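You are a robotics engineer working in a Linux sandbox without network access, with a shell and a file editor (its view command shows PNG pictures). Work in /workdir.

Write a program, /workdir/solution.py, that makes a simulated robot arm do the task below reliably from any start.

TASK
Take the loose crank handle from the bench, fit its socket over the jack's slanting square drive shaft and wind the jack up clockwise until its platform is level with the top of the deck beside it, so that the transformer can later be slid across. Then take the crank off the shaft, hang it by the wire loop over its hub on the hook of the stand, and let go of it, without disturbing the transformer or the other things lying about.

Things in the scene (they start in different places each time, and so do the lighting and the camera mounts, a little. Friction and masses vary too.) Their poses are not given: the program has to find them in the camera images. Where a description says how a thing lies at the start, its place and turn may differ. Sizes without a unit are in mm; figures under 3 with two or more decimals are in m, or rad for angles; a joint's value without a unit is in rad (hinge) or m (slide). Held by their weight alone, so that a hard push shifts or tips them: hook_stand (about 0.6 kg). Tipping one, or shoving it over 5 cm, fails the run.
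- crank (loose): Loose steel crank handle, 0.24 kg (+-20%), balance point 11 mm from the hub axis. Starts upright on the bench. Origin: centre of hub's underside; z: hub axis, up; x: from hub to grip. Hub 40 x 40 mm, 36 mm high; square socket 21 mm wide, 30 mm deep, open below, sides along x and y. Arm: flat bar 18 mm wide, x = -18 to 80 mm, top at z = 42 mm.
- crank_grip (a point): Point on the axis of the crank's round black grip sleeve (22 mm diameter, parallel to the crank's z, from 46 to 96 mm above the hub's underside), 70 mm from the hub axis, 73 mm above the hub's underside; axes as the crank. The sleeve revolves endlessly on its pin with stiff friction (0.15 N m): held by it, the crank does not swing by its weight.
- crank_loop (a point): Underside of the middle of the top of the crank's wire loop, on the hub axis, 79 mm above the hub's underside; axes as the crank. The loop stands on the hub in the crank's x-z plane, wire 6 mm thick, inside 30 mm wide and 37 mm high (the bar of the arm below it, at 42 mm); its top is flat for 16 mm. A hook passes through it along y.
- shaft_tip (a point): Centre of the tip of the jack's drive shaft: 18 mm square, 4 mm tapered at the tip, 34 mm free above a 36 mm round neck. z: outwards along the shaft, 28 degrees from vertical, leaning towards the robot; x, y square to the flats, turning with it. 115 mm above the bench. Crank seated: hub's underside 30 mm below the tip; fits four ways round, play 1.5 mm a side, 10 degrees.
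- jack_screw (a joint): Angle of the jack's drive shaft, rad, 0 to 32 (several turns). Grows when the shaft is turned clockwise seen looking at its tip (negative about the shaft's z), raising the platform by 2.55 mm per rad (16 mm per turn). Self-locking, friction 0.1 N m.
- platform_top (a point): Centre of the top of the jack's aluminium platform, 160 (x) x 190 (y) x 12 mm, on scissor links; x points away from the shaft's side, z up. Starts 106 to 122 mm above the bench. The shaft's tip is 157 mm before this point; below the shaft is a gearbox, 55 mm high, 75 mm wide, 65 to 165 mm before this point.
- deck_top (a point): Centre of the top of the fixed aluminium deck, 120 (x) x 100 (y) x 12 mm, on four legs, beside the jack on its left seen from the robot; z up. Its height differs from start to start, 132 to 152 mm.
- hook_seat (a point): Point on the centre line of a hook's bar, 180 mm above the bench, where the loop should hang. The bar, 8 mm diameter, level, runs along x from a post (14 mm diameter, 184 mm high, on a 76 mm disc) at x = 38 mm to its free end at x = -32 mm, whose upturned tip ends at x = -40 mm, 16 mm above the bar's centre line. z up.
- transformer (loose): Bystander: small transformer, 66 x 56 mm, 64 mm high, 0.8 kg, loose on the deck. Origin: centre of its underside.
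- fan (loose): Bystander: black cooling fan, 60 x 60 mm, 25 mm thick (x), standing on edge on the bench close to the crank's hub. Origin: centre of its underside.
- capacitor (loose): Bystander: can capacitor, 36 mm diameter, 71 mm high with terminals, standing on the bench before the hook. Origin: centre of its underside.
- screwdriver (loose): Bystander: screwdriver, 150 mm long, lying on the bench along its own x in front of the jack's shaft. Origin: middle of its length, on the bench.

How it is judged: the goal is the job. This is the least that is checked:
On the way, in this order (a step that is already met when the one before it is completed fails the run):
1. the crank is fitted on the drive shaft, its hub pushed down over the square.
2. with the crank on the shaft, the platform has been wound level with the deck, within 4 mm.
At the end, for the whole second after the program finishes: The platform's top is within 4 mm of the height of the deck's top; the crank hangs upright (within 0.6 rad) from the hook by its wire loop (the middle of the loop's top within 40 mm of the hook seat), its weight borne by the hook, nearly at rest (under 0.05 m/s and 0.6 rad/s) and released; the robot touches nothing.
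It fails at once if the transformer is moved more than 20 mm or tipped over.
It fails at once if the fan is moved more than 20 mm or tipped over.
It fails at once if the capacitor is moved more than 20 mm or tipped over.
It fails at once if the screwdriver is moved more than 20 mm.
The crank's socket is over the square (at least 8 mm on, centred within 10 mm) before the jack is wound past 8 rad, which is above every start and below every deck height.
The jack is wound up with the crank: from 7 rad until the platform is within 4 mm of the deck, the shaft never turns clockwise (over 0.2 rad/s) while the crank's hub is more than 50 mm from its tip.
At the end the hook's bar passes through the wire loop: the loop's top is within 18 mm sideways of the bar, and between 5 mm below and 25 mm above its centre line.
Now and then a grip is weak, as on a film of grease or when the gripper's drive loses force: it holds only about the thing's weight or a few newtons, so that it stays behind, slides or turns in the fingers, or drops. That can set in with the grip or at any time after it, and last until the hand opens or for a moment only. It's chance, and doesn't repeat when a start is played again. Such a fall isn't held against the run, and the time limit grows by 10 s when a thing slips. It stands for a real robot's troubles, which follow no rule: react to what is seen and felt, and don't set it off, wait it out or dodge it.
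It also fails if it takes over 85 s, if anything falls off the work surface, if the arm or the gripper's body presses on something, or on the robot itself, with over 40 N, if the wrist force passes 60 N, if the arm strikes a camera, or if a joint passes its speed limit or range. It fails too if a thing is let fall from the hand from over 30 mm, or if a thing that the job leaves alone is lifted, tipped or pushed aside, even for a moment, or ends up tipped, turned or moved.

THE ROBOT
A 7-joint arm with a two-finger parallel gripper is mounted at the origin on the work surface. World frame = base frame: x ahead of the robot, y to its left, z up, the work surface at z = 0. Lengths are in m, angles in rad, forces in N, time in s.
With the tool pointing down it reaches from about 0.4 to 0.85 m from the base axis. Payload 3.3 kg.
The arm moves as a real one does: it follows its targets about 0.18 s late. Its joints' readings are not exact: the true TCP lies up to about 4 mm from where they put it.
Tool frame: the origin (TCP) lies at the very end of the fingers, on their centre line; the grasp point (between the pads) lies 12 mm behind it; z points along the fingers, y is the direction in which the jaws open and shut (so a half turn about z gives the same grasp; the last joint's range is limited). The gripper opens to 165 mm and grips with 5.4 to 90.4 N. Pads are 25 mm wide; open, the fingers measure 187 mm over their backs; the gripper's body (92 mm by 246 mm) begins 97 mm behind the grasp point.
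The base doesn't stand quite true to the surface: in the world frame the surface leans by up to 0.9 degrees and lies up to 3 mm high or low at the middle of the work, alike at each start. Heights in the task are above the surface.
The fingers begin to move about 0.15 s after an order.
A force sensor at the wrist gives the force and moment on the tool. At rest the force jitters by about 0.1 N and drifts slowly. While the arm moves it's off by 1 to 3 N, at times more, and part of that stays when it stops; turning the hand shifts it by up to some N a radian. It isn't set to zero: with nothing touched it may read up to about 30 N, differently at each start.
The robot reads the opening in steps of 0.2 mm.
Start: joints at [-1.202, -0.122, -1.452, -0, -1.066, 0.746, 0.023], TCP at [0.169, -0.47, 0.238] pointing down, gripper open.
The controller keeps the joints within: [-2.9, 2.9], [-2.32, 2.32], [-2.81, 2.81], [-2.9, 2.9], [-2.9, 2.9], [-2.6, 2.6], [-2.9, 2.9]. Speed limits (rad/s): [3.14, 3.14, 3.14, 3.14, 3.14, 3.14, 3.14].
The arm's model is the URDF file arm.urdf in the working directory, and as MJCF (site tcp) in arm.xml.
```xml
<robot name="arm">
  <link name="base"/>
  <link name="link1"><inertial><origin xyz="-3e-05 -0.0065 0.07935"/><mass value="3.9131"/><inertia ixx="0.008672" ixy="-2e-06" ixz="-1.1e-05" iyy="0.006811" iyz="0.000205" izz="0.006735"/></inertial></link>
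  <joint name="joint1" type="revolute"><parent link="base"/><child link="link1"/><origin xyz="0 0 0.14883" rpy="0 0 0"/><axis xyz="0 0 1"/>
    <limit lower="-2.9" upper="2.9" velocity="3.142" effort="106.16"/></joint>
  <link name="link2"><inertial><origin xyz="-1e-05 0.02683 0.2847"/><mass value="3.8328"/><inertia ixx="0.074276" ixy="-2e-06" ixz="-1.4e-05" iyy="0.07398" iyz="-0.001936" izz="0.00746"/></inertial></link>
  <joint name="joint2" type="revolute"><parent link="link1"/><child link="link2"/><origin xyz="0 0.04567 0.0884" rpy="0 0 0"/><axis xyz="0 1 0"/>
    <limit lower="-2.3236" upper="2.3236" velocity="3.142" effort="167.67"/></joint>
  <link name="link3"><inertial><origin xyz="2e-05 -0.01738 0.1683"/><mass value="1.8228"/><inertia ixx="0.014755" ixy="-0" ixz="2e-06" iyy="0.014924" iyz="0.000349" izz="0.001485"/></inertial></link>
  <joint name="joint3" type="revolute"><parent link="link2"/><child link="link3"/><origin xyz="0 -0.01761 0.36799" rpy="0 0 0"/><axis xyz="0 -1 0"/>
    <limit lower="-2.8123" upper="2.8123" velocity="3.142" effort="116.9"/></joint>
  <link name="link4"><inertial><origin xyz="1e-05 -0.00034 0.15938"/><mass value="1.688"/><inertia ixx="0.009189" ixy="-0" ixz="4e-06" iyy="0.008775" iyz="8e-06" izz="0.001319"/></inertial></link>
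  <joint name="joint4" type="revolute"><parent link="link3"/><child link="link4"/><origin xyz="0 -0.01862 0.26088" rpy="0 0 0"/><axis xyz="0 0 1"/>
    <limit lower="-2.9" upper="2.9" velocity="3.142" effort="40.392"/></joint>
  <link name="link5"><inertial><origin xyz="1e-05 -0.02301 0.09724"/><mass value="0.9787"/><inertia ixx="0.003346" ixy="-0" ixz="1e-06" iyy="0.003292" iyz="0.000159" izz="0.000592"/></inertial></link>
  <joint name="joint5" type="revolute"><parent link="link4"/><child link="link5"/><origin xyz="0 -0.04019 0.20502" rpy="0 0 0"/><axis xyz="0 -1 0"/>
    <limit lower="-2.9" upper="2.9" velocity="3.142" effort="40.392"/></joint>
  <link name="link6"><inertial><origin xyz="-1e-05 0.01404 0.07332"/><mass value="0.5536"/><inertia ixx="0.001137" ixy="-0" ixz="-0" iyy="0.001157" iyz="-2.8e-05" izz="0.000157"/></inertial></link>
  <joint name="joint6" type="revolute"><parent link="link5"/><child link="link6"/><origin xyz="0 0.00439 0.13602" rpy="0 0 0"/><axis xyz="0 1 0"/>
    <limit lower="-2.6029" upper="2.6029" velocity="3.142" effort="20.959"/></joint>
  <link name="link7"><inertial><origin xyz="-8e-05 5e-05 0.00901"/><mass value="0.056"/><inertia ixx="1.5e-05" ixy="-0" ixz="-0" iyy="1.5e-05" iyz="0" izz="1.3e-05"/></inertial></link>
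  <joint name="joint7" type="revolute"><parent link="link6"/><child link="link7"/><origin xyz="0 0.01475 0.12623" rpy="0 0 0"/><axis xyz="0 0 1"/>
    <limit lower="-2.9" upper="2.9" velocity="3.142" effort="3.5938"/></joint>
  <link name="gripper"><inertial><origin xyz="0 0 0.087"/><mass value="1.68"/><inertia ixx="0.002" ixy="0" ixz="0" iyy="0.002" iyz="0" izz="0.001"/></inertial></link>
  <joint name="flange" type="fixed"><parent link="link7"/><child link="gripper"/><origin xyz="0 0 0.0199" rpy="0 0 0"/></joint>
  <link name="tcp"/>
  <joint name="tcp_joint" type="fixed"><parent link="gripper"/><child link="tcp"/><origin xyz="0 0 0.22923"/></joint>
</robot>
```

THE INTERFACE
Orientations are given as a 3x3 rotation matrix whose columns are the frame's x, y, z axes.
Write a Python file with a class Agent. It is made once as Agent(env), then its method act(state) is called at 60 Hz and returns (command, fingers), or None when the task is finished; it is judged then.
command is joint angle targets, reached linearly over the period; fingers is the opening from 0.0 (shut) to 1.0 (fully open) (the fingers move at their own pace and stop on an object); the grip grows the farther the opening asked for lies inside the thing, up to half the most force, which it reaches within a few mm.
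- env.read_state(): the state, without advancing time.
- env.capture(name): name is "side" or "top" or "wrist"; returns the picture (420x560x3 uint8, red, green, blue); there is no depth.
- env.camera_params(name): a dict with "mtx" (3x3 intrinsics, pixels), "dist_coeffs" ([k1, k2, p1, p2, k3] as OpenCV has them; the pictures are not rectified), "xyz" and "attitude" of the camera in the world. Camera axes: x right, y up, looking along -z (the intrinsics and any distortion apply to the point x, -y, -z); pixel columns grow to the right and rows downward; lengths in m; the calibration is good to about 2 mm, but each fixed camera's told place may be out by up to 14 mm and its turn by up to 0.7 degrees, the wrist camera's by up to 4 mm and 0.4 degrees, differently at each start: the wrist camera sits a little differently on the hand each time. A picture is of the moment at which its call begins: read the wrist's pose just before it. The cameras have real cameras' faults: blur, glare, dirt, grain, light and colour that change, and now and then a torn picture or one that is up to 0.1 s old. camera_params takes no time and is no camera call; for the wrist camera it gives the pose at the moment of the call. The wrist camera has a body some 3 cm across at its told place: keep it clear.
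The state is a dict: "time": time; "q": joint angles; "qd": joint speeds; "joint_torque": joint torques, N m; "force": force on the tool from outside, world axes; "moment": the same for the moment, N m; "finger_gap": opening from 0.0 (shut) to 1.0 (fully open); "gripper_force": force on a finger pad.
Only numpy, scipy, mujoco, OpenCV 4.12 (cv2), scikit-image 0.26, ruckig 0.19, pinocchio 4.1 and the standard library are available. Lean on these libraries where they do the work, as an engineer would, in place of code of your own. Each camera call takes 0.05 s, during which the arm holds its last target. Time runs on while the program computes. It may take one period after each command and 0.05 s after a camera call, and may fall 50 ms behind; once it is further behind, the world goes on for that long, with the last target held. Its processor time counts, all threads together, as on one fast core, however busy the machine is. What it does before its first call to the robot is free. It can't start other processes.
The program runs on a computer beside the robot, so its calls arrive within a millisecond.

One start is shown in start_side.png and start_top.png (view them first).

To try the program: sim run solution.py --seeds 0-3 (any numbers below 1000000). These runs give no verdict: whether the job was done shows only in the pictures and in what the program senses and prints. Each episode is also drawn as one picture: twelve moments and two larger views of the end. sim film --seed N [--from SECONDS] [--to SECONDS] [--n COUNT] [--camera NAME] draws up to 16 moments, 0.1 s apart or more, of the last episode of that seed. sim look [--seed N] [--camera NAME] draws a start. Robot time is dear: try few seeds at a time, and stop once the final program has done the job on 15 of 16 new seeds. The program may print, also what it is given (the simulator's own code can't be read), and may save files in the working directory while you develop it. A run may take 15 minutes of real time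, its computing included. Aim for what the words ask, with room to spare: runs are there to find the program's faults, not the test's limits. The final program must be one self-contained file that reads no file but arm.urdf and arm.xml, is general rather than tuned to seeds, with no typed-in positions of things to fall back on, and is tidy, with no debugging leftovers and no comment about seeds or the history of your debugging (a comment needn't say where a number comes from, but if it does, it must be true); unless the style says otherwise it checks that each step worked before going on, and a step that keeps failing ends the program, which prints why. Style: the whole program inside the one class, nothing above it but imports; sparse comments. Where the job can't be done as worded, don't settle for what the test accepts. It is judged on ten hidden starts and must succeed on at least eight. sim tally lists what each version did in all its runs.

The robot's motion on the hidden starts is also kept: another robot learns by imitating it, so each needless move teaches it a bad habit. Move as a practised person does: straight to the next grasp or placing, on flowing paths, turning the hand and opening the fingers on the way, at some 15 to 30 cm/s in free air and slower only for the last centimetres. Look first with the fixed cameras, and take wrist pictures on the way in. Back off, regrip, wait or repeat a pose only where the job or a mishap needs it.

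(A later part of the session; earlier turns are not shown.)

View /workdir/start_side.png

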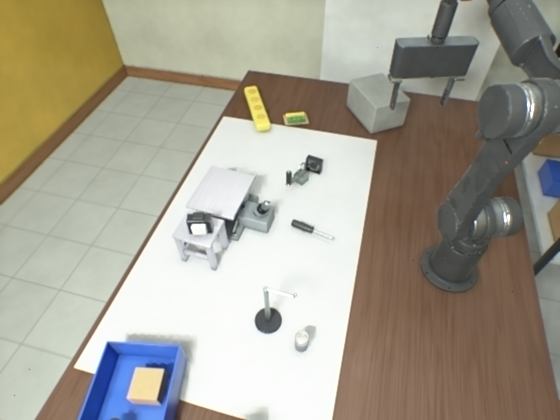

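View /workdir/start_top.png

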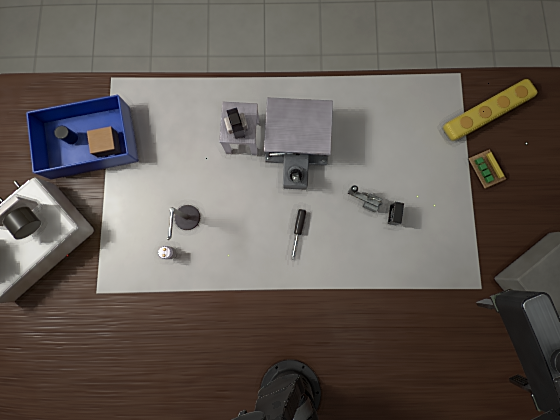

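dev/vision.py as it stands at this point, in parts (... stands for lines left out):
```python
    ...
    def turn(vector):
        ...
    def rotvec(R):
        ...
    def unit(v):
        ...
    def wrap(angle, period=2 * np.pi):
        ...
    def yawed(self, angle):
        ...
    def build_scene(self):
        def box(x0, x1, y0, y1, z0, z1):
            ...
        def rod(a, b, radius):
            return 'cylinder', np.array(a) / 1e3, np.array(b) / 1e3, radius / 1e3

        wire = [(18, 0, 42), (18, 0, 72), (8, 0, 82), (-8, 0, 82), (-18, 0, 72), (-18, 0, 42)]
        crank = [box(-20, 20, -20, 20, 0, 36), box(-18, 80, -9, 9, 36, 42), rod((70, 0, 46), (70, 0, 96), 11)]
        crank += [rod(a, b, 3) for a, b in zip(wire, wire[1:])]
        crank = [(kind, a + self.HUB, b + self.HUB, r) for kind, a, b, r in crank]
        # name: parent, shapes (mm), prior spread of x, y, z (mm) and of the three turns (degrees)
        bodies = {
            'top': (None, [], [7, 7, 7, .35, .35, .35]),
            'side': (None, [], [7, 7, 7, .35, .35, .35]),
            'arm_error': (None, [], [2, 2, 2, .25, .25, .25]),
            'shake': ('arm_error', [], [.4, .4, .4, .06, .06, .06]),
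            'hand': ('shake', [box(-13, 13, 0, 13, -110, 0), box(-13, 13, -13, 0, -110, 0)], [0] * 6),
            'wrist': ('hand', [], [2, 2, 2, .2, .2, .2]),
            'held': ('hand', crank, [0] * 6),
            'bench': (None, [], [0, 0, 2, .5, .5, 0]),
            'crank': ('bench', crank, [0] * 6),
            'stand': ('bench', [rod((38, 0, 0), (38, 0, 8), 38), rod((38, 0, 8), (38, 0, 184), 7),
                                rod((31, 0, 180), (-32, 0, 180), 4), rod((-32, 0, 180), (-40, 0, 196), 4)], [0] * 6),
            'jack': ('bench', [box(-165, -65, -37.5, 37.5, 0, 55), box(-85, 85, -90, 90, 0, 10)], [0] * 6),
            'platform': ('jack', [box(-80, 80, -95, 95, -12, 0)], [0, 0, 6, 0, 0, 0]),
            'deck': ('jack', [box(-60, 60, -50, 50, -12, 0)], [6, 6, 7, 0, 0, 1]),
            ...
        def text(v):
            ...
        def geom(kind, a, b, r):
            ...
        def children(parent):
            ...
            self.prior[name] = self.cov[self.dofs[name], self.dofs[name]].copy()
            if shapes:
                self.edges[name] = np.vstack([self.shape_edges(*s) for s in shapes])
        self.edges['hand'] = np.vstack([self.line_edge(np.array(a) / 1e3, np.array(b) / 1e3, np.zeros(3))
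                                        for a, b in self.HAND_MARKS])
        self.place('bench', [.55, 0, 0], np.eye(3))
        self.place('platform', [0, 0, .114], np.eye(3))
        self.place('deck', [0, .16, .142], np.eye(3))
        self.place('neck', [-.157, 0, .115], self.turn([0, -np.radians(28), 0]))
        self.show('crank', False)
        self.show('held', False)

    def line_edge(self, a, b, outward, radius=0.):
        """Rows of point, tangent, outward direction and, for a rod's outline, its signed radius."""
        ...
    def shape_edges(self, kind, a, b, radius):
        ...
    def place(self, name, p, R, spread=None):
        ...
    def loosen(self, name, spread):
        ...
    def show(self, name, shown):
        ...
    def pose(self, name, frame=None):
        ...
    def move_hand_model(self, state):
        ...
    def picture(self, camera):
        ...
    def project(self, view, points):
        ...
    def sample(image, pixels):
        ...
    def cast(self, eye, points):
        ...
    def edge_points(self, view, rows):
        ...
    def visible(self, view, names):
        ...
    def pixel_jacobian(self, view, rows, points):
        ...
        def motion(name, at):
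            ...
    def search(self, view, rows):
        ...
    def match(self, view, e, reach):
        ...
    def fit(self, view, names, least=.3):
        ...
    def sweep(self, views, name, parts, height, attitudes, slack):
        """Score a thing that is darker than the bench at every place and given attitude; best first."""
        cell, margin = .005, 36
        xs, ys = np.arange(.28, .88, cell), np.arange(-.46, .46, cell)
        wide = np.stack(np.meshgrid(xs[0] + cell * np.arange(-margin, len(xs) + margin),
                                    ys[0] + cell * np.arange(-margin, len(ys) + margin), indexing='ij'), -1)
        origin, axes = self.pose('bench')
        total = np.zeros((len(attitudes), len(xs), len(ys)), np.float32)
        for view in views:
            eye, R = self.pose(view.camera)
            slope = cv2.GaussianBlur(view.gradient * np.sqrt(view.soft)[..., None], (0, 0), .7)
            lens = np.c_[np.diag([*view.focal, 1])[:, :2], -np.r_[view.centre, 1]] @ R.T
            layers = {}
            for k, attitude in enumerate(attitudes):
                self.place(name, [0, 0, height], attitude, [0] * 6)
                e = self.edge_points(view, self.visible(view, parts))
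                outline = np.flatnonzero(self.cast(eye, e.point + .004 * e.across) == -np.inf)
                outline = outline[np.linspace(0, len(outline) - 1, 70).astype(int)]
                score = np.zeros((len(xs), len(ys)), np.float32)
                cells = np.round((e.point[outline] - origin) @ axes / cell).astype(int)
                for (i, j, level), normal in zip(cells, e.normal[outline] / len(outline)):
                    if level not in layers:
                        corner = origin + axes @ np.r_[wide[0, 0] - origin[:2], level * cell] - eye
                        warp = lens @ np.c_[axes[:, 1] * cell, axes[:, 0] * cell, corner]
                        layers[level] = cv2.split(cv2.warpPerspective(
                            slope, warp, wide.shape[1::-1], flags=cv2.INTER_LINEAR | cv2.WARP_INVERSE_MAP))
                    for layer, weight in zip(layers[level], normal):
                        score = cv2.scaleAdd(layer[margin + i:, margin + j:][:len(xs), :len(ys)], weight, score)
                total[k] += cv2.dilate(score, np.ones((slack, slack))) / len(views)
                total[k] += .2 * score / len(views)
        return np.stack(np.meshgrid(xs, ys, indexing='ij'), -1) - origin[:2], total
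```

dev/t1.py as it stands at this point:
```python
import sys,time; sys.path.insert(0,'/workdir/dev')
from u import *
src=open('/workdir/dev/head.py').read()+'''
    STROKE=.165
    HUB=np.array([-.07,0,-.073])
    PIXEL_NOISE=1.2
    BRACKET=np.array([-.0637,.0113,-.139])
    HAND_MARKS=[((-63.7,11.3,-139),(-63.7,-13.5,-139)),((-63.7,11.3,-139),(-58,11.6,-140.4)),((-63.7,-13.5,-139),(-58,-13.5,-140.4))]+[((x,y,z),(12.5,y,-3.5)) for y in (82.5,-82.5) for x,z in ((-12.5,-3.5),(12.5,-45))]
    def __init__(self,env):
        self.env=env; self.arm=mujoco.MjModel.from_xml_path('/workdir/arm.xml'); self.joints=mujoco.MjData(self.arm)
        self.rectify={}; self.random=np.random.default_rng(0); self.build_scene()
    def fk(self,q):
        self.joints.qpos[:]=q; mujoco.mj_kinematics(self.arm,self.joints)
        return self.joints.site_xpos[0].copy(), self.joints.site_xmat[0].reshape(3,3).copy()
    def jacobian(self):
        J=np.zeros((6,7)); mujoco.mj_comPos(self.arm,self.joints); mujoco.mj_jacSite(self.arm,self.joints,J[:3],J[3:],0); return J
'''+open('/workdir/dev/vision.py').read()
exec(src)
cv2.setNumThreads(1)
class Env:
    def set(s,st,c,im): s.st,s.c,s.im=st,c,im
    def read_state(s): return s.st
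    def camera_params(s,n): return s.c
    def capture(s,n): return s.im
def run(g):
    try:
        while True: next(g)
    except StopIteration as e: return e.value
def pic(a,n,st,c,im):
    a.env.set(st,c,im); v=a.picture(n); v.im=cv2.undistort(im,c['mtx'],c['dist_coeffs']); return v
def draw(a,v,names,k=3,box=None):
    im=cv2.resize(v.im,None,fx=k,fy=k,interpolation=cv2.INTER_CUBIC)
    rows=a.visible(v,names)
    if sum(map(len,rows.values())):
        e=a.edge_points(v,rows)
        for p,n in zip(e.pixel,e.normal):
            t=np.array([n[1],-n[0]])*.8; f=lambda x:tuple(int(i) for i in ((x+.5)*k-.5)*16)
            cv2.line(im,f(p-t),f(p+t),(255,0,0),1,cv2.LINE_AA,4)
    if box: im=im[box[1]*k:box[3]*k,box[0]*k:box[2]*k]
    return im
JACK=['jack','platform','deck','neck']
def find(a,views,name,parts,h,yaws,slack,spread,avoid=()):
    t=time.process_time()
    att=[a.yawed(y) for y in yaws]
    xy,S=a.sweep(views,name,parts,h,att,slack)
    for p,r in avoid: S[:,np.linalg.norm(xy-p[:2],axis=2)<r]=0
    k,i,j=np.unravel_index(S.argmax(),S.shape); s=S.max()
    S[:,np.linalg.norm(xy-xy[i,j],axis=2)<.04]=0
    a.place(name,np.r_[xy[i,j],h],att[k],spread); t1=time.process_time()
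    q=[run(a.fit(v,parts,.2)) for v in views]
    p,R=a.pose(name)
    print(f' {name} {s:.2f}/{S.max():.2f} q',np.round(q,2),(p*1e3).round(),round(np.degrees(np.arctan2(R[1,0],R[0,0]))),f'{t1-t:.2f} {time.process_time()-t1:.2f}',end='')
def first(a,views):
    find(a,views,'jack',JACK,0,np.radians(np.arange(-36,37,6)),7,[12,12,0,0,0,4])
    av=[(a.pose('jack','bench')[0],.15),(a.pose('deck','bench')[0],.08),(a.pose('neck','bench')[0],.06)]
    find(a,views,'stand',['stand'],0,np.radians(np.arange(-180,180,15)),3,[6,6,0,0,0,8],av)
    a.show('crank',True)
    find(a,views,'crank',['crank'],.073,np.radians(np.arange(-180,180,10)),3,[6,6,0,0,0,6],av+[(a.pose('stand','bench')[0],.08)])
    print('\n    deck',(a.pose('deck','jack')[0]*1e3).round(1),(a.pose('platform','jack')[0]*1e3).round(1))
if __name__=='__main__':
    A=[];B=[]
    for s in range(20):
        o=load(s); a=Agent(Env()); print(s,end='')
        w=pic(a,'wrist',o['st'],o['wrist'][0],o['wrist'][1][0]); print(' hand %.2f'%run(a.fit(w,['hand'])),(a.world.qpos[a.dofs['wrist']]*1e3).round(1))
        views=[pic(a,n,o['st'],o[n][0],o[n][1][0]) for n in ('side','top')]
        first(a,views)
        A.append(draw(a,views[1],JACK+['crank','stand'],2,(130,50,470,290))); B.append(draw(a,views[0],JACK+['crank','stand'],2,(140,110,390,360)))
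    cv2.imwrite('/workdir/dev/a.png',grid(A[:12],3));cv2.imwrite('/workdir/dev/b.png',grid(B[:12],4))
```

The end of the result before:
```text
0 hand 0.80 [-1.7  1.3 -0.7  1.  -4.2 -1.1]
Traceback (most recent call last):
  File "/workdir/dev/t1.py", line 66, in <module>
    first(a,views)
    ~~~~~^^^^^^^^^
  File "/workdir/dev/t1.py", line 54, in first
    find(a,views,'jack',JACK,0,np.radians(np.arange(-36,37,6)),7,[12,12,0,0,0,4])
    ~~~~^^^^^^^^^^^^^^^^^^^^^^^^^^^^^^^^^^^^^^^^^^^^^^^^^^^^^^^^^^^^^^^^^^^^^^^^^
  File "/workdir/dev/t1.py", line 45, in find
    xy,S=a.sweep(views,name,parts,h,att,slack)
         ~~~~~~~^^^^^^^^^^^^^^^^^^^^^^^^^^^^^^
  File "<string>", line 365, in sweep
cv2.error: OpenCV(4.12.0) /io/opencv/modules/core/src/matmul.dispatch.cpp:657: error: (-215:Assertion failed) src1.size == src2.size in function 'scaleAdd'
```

```bash
cd /workdir && sed -i 's/cell, margin = .005, 36/cell, margin = .005, 50/' dev/vision.py && OMP_NUM_THREADS=1 OPENBLAS_NUM_THREADS=1 python dev/t1.py
```

View /workdir/dev/a.png

```text
0 hand 0.80 [-1.7  1.3 -0.7  1.  -4.2 -1.1]
 jack 0.50/0.45 q [0.49 0.6 ] [720.  24.  -2.] -11 0.22 0.07 stand 0.96/0.78 q [0.91 0.84] [405. 297.   2.] -8 0.22 0.04 crank 0.92/0.68 q [0.2 0.2] [ 490. -140.   72.] -140 0.29 0.03
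    deck [ -1.1 167.  152.9] [  0.   -0.  113.1]
1 hand 0.86 [ 1.8  0.6  0.7  2.5 -4.5 -1.1]
 jack 0.60/0.54 q [0.63 0.7 ] [758. -26.  -4.] 10 0.18 0.05 stand 1.01/0.84 q [0.87 0.85] [ 490. -259.   -3.] -10 0.17 0.03 crank 0.76/0.66 q [0.35 0.43] [589. 134.  72.] 138 0.25 0.03
    deck [ -4.3 151.8 143. ] [  0.   -0.  108.8]
2 hand 0.86 [-1.1  1.8  1.  -2.5 -1.  -2.6]
 jack 0.58/0.47 q [0.52 0.73] [734. -52.  -0.] -10 0.19 0.07 stand 0.93/0.87 q [0.72 0.71] [ 481. -249.   -0.] -11 0.16 0.02 crank 0.87/0.83 q [0.46 0.48] [421. 329.  72.] 174 0.28 0.03
    deck [ -1.4 167.3 147.7] [ -0.   -0.  121.1]
3 hand 0.55 [-0.9 -0.3 -1.  -3.4 -2.9 -1.6]
 jack 0.57/0.46 q [0.66 0.74] [741.   3.  -0.] 2 0.21 0.06 stand 1.06/0.86 q [0.9  0.78] [435. 271.  -2.] 14 0.20 0.03 crank 0.84/0.80 q [0.41 0.32] [ 422. -301.   73.] 175 0.33 0.04
    deck [-16.6 165.7 147.5] [  0.   -0.  110.6]
4 hand 0.95 [-0.7 -2.   2.6  0.1 -2.8 -2.2]
 jack 0.42/0.39 q [0.45 0.62] [778. -42.  -3.] -11 0.20 0.05 stand 0.98/0.71 q [0.87 0.87] [466. 261.   1.] -19 0.18 0.03 crank 0.63/0.58 q [0.2  0.34] [ 549. -202.   71.] 177 0.30 0.03
    deck [  2.4 166.9 150.6] [ -0.   -0.  112.8]
5 hand 0.68 [-1.7 -3.1  0.7 -4.  -2.6 -0.1]
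 jack 0.60/0.52 q [0.54 0.65] [752. -47.  -3.] -5 0.18 0.06 stand 0.91/0.88 q [0.75 0.87] [ 388. -252.   -1.] 7 0.19 0.03 crank 0.71/0.69 q [0.45 0.29] [444. 245.  72.] 117 0.28 0.04
    deck [-16.7 163.  146.8] [  0.   -0.  109.8]
6 hand 0.80 [-1.8  0.1 -1.9  0.8 -3.3 -0.6]
 jack 0.48/0.38 q [0.55 0.71] [739.  25.  -1.] -4 0.17 0.06 stand 0.98/0.94 q [0.89 0.89] [ 416. -285.   -0.] 17 0.18 0.03 crank 0.85/0.67 q [0.27 0.25] [562. 332.  72.] -154 0.26 0.04
    deck [ 14.3 170.3 153.8] [  0.  -0. 111.]
7 hand 0.70 [ 0.9 -0.6  0.  -0.2 -0.3 -3.9]
 jack 0.49/0.44 q [0.53 0.73] [757.  37.  -2.] -6 0.19 0.06 stand 0.86/0.83 q [0.89 0.62] [ 502. -286.    0.] -78 0.18 0.03 crank 0.74/0.65 q [0.59 0.78] [522. 271.  72.] -10 0.32 0.04
    deck [-10.3 167.2 146.6] [ -0.   -0.  110.9]
8 hand 0.89 [ 0.9  1.3  0.1 -2.3 -1.8  1.8]
 jack 0.56/0.49 q [0.61 0.77] [702.  76.  -2.] 6 0.20 0.07 stand 0.75/0.60 q [0.83 0.86] [495. 180.   1.] -6 0.19 0.03 crank 0.76/0.59 q [0.2  0.16] [ 496. -216.   71.] -110 0.33 0.04
    deck [ 12.2 164.6 149.7] [  0.   -0.  112.1]
9 hand 0.70 [-1.7 -0.1 -0.4 -2.5 -0.8 -1.5]
 jack 0.51/0.47 q [0.56 0.64] [750.  15.  -2.] 7 0.20 0.06 stand 0.97/0.78 q [0.9  0.71] [426. 227.   2.] -9 0.22 0.03 crank 0.72/0.57 q [0.2  0.25] [ 433. -266.   71.] -180 0.35 0.04
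    deck [  8.9 170.6 147.9] [  0.    0.  114.9]
10 hand 0.95 [ 1.4  0.7  2.8  1.5 -5.6 -1.3]
 jack 0.50/0.47 q [0.49 0.76] [780. -23.  -3.] -8 0.17 0.05 stand 1.04/0.83 q [0.86 0.89] [ 416. -224.   -1.] -8 0.18 0.03 crank 0.76/0.61 q [0.6  0.68] [525. 227.  74.] 34 0.30 0.04
    deck [ -1.4 163.2 153.4] [ -0.    0.  107.9]
11 hand 0.82 [-1.2  1.9  2.   0.9  0.5  0.1]
 jack 0.51/0.39 q [0.41 0.42] [716. -15.  -2.] -10 0.18 0.06 stand 0.83/0.81 q [0.68 0.71] [ 505. -231.   -1.] 18 0.19 0.03 crank 1.00/0.96 q [0.2  0.31] [393. 326.  73.] 176 0.28 0.03
    deck [-12.  170.9 141.8] [ -0.    0.  113.9]
12 hand 0.68 [ 0.1 -1.2 -1.6 -0.  -3.   0.1]
 jack 0.54/0.54 q [0.38 0.33] [706.  79.   0.] 0 0.21 0.06 stand 0.76/0.69 q [0.76 0.18] [445. 273.   2.] -74 0.19 0.03 crank 0.79/0.74 q [0.45 0.27] [ 441. -211.   71.] 93 0.29 0.04
    deck [ -4.7 160.  131.1] [  0.    0.  117.9]
13 hand 0.61 [-2.4 -0.1 -2.1 -2.5 -0.5 -2.5]
 jack 0.49/0.42 q [0.58 0.59] [739.  34.  -1.] -5 0.20 0.07 stand 0.98/0.89 q [0.85 0.8 ] [ 420. -247.    0.] 19 0.20 0.03 crank 0.77/0.69 q [0.26 0.2 ] [475. 342.  74.] -149 0.31 0.04
    deck [ -9.3 158.5 137. ] [  0.   -0.  119.9]
14 hand 0.73 [-1.7  1.1 -0.3 -1.  -3.6 -1.1]
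 jack 0.48/0.42 q [0.57 0.69] [743. -30.  -1.] 9 0.18 0.06 stand 0.95/0.86 q [0.8  0.86] [ 437. -275.   -2.] 21 0.19 0.04 crank 0.81/0.79 q [0.3  0.26] [527. 258.  75.] 125 0.32 0.03
    deck [  4.5 165.4 155. ] [ -0.    0.  118.7]
15 hand 0.70 [ 2.3  0.9 -1.6 -2.4 -6.7  3.2]
 jack 0.58/0.49 q [0.25 0.34] [731.  85.   0.] 8 0.21 0.07 stand 0.81/0.78 q [0.85 0.59] [ 537. -253.   -1.] -77 0.20 0.03 crank 0.71/0.66 q [0.25 0.17] [438. 233.  75.] -107 0.34 0.04
    deck [  4.6 160.6 146.2] [ -0.    0.  114.5]
16 hand 0.82 [ 0.4  1.9 -0.6  0.4 -1.5  0.1]
 jack 0.49/0.47 q [0.51 0.73] [715.  12.  -0.] -4 0.19 0.07 stand 0.94/0.85 q [0.82 0.53] [ 552. -348.   -1.] -170 0.18 0.03 crank 1.01/1.00 q [0.24 0.19] [537. 263.  73.] -168 0.30 0.04
    deck [  1.8 160.9 155.6] [ -0.    0.  119.2]
17 hand 0.84 [-0.  -1.8 -2.3 -3.7 -2.4  0.1]
 jack 0.68/0.50 q [0.54 0.76] [720. -43.  -1.] -3 0.22 0.06 stand 0.96/0.89 q [0.88 0.84] [394. 290.   2.] -16 0.20 0.04 crank 0.90/0.88 q [0.4  0.23] [ 438. -305.   70.] 167 0.32 0.04
    deck [ -9.1 164.2 142.5] [  0.    0.  125.5]
18 hand 0.84 [-1.1  1.8 -0.9  2.1 -3.1  1.3]
 jack 0.48/0.40 q [0.48 0.64] [721.  45.  -1.] -11 0.19 0.08 stand 1.04/0.87 q [0.89 0.88] [ 409. -259.   -0.] 0 0.19 0.03 crank 0.87/0.66 q [0.33 0.15] [510. 380.  72.] -129 0.26 0.03
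    deck [  6.5 164.7 158. ] [ -0.    0.  117.2]
19 hand 0.80 [ 1.2  1.1  0.6 -4.1 -4.5  2.6]
 jack 0.51/0.49 q [0.26 0.33] [725.  17.  -1.] -1 0.21 0.06 stand 0.96/0.92 q [0.82 0.26] [526. 286.   3.] -63 0.21 0.03 crank 0.95/0.89 q [0.14 0.25] [430. 292.  77.] -167 0.33 0.04
    deck [ -2.  165.9 134.3] [  0.   -0.  108.2]
```

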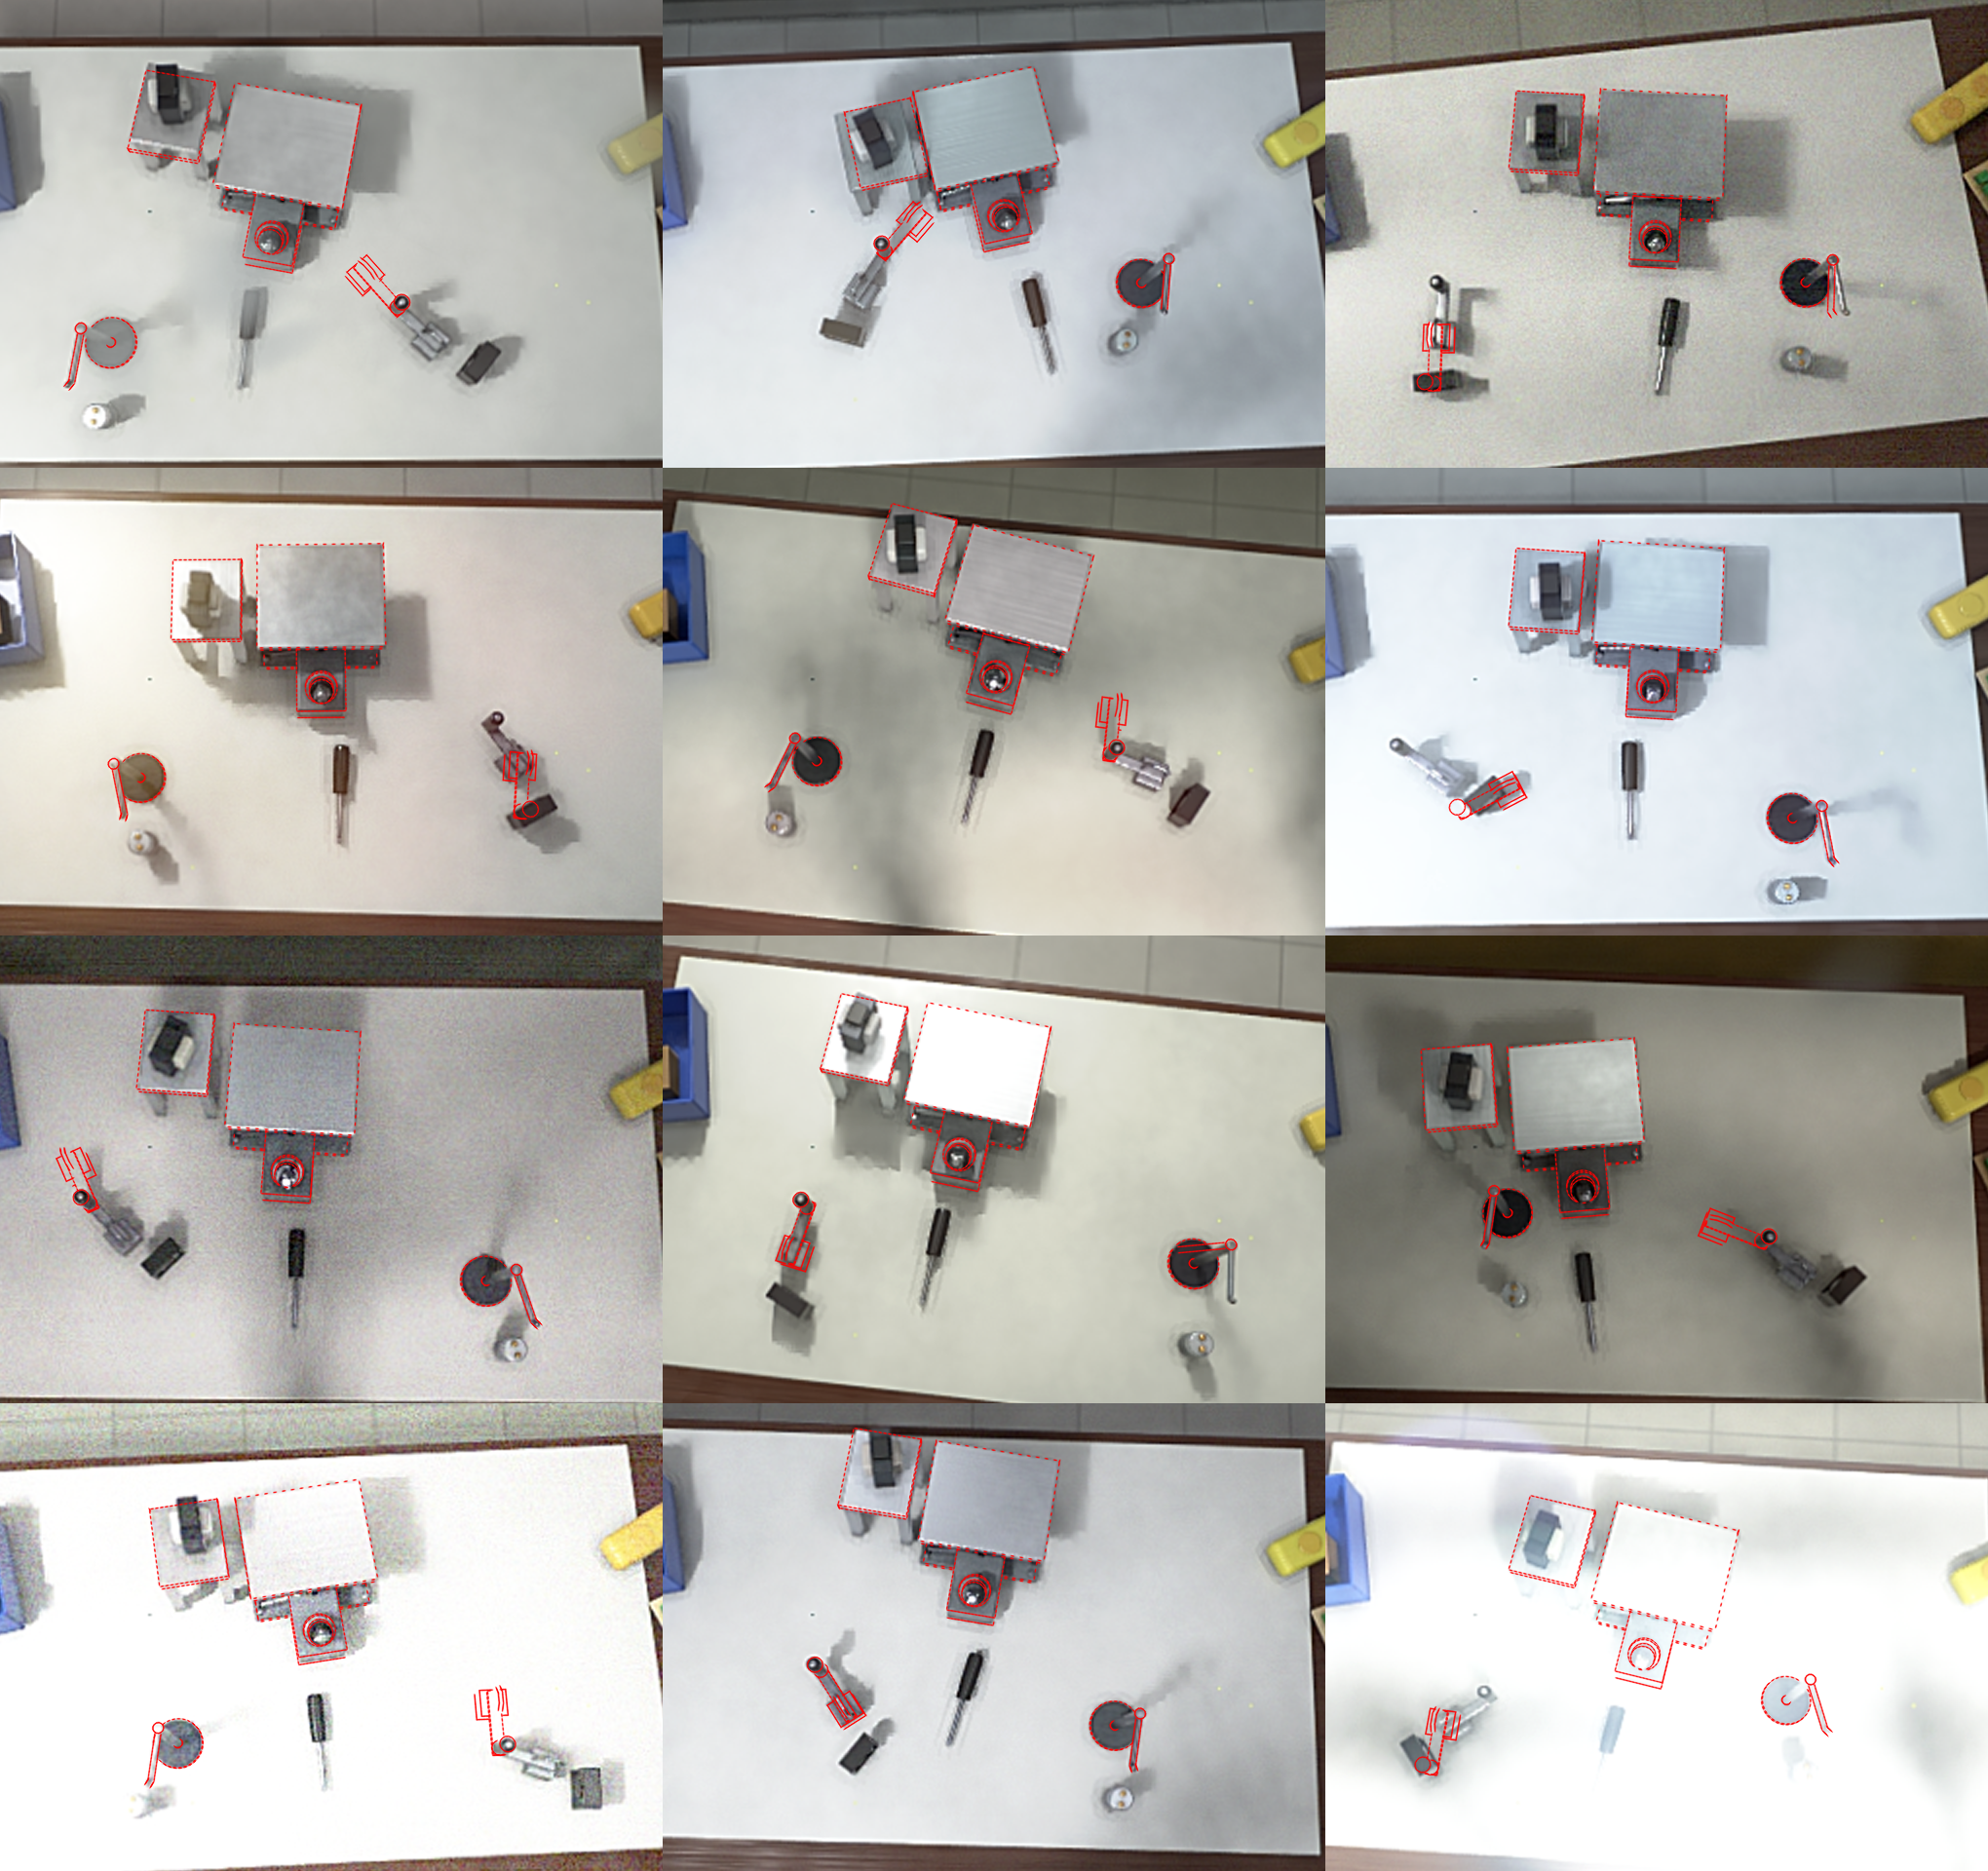

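```bash
cd /workdir && python - <<'E'
s=open('dev/vision.py').read()
s=s.replace("""        for view in views:
            eye, R = self.pose(view.camera)
            slope""","""        groups = self.scene.geom_group.copy()
        for other in self.edges:
            self.show(other, other in parts)
        for view in views:
            eye, R = self.pose(view.camera)
            slope""")
s=s.replace("""        return np.stack(np.meshgrid(xs, ys, indexing='ij'), -1) - origin""","""        self.scene.geom_group[:] = groups
        return np.stack(np.meshgrid(xs, ys, indexing='ij'), -1) - origin""")
s=s.replace("[6, 6, 7, 0, 0, 1]","[12, 3, 7, 0, 0, .5]").replace("[0, .16, .142]","[0, .165, .142]")
open('dev/vision.py','w').write(s)
s=open('dev/t1.py').read()
s=s.replace("find(a,views,'jack',JACK,0,np.radians(np.arange(-36,37,6)),7,[12,12,0,0,0,4])","find(a,views,'jack',['jack','platform','neck'],0,np.radians(np.arange(-36,37,6)),5,[12,12,0,0,0,4]); print(np.round([run(a.fit(v,['deck'],.2)) for v in views[::-1]],2),end='')")
s=s.replace("A[:12]","A[8:]").replace("B[:12]","B[8:]")
open('dev/t1.py','w').write(s)
E
OMP_NUM_THREADS=1 OPENBLAS_NUM_THREADS=1 python dev/t1.py
```

View /workdir/dev/b.png

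```text
0 hand 0.80 [-1.7  1.3 -0.7  1.  -4.2 -1.1]
 jack 0.57/0.48 q [0.59 0.71] [724.  31.  -2.] -11 0.19 0.07[0.81 0.38] stand 0.90/0.72 q [0.91 0.82] [409. 305.   4.] -8 0.19 0.04 crank 0.67/0.60 q [0.71 0.71] [ 494. -133.   72.] 46 0.35 0.04
    deck [ 15.6 169.6 148.2] [ -0.  -0. 113.]
1 hand 0.86 [ 1.8  0.6  0.7  2.5 -4.5 -1.1]
 jack 0.70/0.60 q [0.73 0.73] [754. -16.  -4.] 10 0.21 0.05[0.81 0.38] stand 0.98/0.86 q [0.87 0.85] [ 485. -250.   -3.] -10 0.24 0.04 crank 0.63/0.60 q [0.57 0.75] [582. 144.  73.] -33 0.36 0.04
    deck [ -8.9 167.1 153.9] [  0.    0.  108.5]
2 hand 0.86 [-1.1  1.8  1.  -2.5 -1.  -2.6]
 jack 0.58/0.54 q [0.54 0.73] [733. -45.  -0.] -9 0.20 0.06[0.82 0.42] stand 0.93/0.86 q [0.76 0.71] [ 480. -247.   -1.] -10 0.20 0.03 crank 0.65/0.64 q [0.36 0.25] [420. 355.  73.] 88 0.31 0.03
    deck [  0.4 166.8 146.8] [  0.    0.  120.4]
3 hand 0.55 [-0.9 -0.3 -1.  -3.4 -2.9 -1.6]
 jack 0.58/0.51 q [0.65 0.74] [736.  13.  -0.] 2 0.17 0.06[0.8  0.69] stand 0.96/0.83 q [0.91 0.8 ] [431. 276.  -1.] 14 0.19 0.03 crank 0.81/0.65 q [0.71 0.76] [ 556. -253.   74.] 38 0.28 0.03
    deck [-17.9 166.7 148.7] [  0.   -0.  108.9]
4 hand 0.95 [-0.7 -2.   2.6  0.1 -2.8 -2.2]
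 jack 0.50/0.41 q [0.47 0.57] [772. -22.   1.] -7 0.18 0.06[0.77 0.42] stand 0.94/0.71 q [0.82 0.88] [461. 270.   2.] -19 0.17 0.03 crank 0.63/0.57 q [0.52 0.85] [ 543. -191.   72.] 73 0.27 0.04
    deck [  8.8 159.8 143.9] [ -0.   -0.  117.6]
5 hand 0.68 [-1.7 -3.1  0.7 -4.  -2.6 -0.1]
 jack 0.66/0.43 q [0.55 0.66] [750. -39.  -2.] -5 0.15 0.05[0.71 0.44] stand 0.90/0.83 q [0.75 0.86] [ 388. -244.   -1.] 8 0.20 0.03 crank 0.66/0.66 q [0.61 0.48] [532. 344.  73.] 56 0.31 0.04
    deck [-19.4 163.7 148.5] [ -0.    0.  108.5]
6 hand 0.80 [-1.8  0.1 -1.9  0.8 -3.3 -0.6]
 jack 0.51/0.39 q [0.59 0.68] [739.  30.  -1.] -3 0.18 0.04[0.84 0.6 ] stand 0.96/0.84 q [0.87 0.89] [ 416. -278.   -1.] 17 0.18 0.03 crank 0.62/0.56 q [0.57 0.59] [561. 338.  74.] 44 0.30 0.04
    deck [ 18.5 170.2 146.1] [ -0.   -0.  110.1]
7 hand 0.70 [ 0.9 -0.6  0.  -0.2 -0.3 -3.9]
 jack 0.54/0.47 q [0.58 0.73] [757.  42.  -2.] -6 0.17 0.06[0.78 0.46] stand 0.84/0.81 q [0.62 0.71] [ 486. -291.   -0.] -48 0.20 0.03 crank 0.74/0.62 q [0.6  0.72] [523. 275.  72.] -11 0.31 0.04
    deck [ -5.4 170.  136.2] [ -0.  -0. 111.]
8 hand 0.89 [ 0.9  1.3  0.1 -2.3 -1.8  1.8]
 jack 0.61/0.48 q [0.58 0.74] [699.  78.  -1.] 7 0.16 0.05[0.78 0.71] stand 0.70/0.58 q [0.83 0.87] [500. 180.   1.] -6 0.21 0.03 crank 0.56/0.54 q [0.34 0.23] [ 415. -284.   71.] 111 0.30 0.04
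    deck [ 14.6 163.9 147.9] [  0.   -0.  111.6]
9 hand 0.70 [-1.7 -0.1 -0.4 -2.5 -0.8 -1.5]
 jack 0.52/0.38 q [0.6  0.65] [749.  14.  -2.] 7 0.17 0.05[0.59 0.45] stand 0.89/0.73 q [0.9  0.73] [426. 226.   1.] -8 0.22 0.03 crank 0.55/0.54 q [0.4  0.47] [ 431. -267.   71.] 90 0.29 0.03
    deck [  8.5 169.4 152.5] [ -0.   -0.  113.4]
10 hand 0.95 [ 1.4  0.7  2.8  1.5 -5.6 -1.3]
 jack 0.60/0.47 q [0.53 0.7 ] [781. -13.  -3.] -8 0.16 0.05[0.83 0.31] stand 0.97/0.85 q [0.86 0.89] [ 419. -218.   -2.] -8 0.18 0.03 crank 0.75/0.60 q [0.6  0.67] [527. 233.  75.] 35 0.29 0.04
    deck [  0.2 163.1 152.4] [  0.    0.  108.9]
11 hand 0.82 [-1.2  1.9  2.   0.9  0.5  0.1]
 jack 0.48/0.35 q [0.44 0.44] [715. -11.  -1.] -10 0.16 0.05[0.54 0.45] stand 0.81/0.72 q [0.57 0.52] [ 501. -214.   -1.] -9 0.19 0.03 crank 0.62/0.49 q [0.49 0.66] [508. 239.  73.] -58 0.29 0.04
    deck [-14.4 171.5 135.2] [  0.    0.  110.2]
12 hand 0.68 [ 0.1 -1.2 -1.6 -0.  -3.   0.1]
 jack 0.58/0.52 q [0.52 0.43] [708.  53.  -1.] -6 0.19 0.06[0.84 0.47] stand 0.79/0.79 q [0.7 0.6] [443. 265.   0.] -69 0.21 0.03 crank 0.77/0.74 q [0.44 0.41] [ 438. -238.   73.] 108 0.30 0.04
    deck [  0.6 160.4 146.5] [ -0.   -0.  121.9]
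13 hand 0.61 [-2.4 -0.1 -2.1 -2.5 -0.5 -2.5]
 jack 0.52/0.39 q [0.62 0.65] [740.  36.  -1.] -5 0.16 0.05[0.78 0.6 ] stand 0.95/0.88 q [0.85 0.8 ] [ 421. -246.    0.] 19 0.19 0.03 crank 0.60/0.59 q [0.34 0.24] [343. 283.  73.] 118 0.32 0.04
    deck [-15.3 171.  148. ] [ -0.   -0.  119.3]
14 hand 0.73 [-1.7  1.1 -0.3 -1.  -3.6 -1.1]
 jack 0.49/0.48 q [0.29 0.22] [715.  25.   0.] 33 0.17 0.05[0.13 0.32] stand 0.95/0.87 q [0.77 0.81] [ 440. -273.    1.] 23 0.19 0.03 crank 0.61/0.59 q [0.26 0.17] [439. 274.  71.] -53 0.27 0.03
    deck [ 42.6 165.2 138. ] [  0.   -0.  111.1]
15 hand 0.70 [ 2.3  0.9 -1.6 -2.4 -6.7  3.2]
 jack 0.56/0.45 q [0.45 0.64] [748.  33.  -1.] -10 0.16 0.05[0.71 0.57] stand 0.82/0.81 q [0.82 0.85] [ 512. -288.   -2.] 2 0.19 0.03 crank 0.64/0.64 q [0.45 0.49] [462. 298.  75.] 90 0.32 0.04
    deck [  5.4 160.8 146. ] [  0.   -0.  116.7]
16 hand 0.82 [ 0.4  1.9 -0.6  0.4 -1.5  0.1]
 jack 0.53/0.44 q [0.54 0.75] [717.  12.  -0.] -4 0.18 0.05[0.84 0.47] stand 0.91/0.76 q [0.84 0.88] [ 481. -352.   -2.] -5 0.19 0.03 crank 0.72/0.61 q [0.56 0.59] [598. 378.  75.] 73 0.32 0.04
    deck [  5.4 162.1 150.5] [  0.    0.  119.6]
17 hand 0.84 [-0.  -1.8 -2.3 -3.7 -2.4  0.1]
 jack 0.63/0.54 q [0.61 0.77] [719. -45.  -2.] -3 0.17 0.06[0.81 0.37] stand 0.89/0.71 q [0.88 0.86] [391. 290.   2.] -16 0.19 0.04 crank 0.85/0.68 q [0.73 0.72] [ 559. -250.   71.] 43 0.32 0.05
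    deck [-11.5 164.6 142.9] [  0.   -0.  122.9]
18 hand 0.84 [-1.1  1.8 -0.9  2.1 -3.1  1.3]
 jack 0.58/0.44 q [0.52 0.68] [719.  53.  -2.] -10 0.17 0.05[0.72 0.59] stand 1.00/0.82 q [0.81 0.89] [ 406. -252.   -1.] -1 0.20 0.03 crank 0.61/0.55 q [0.6 0.7] [505. 388.  75.] 57 0.29 0.03
    deck [ 15.9 166.8 154.1] [ -0.   -0.  117.9]
19 hand 0.80 [ 1.2  1.1  0.6 -4.1 -4.5  2.6]
 jack 0.51/0.45 q [0.5  0.78] [725. -14.  -1.] -9 0.17 0.05[0.86 0.46] stand 0.93/0.86 q [0.89 0.9 ] [507. 250.   1.] -1 0.21 0.03 crank 0.70/0.68 q [0.46 0.37] [ 451. -273.   70.] 109 0.30 0.04
    deck [ -5.6 166.9 150.8] [  0.    0.  109.1]
```

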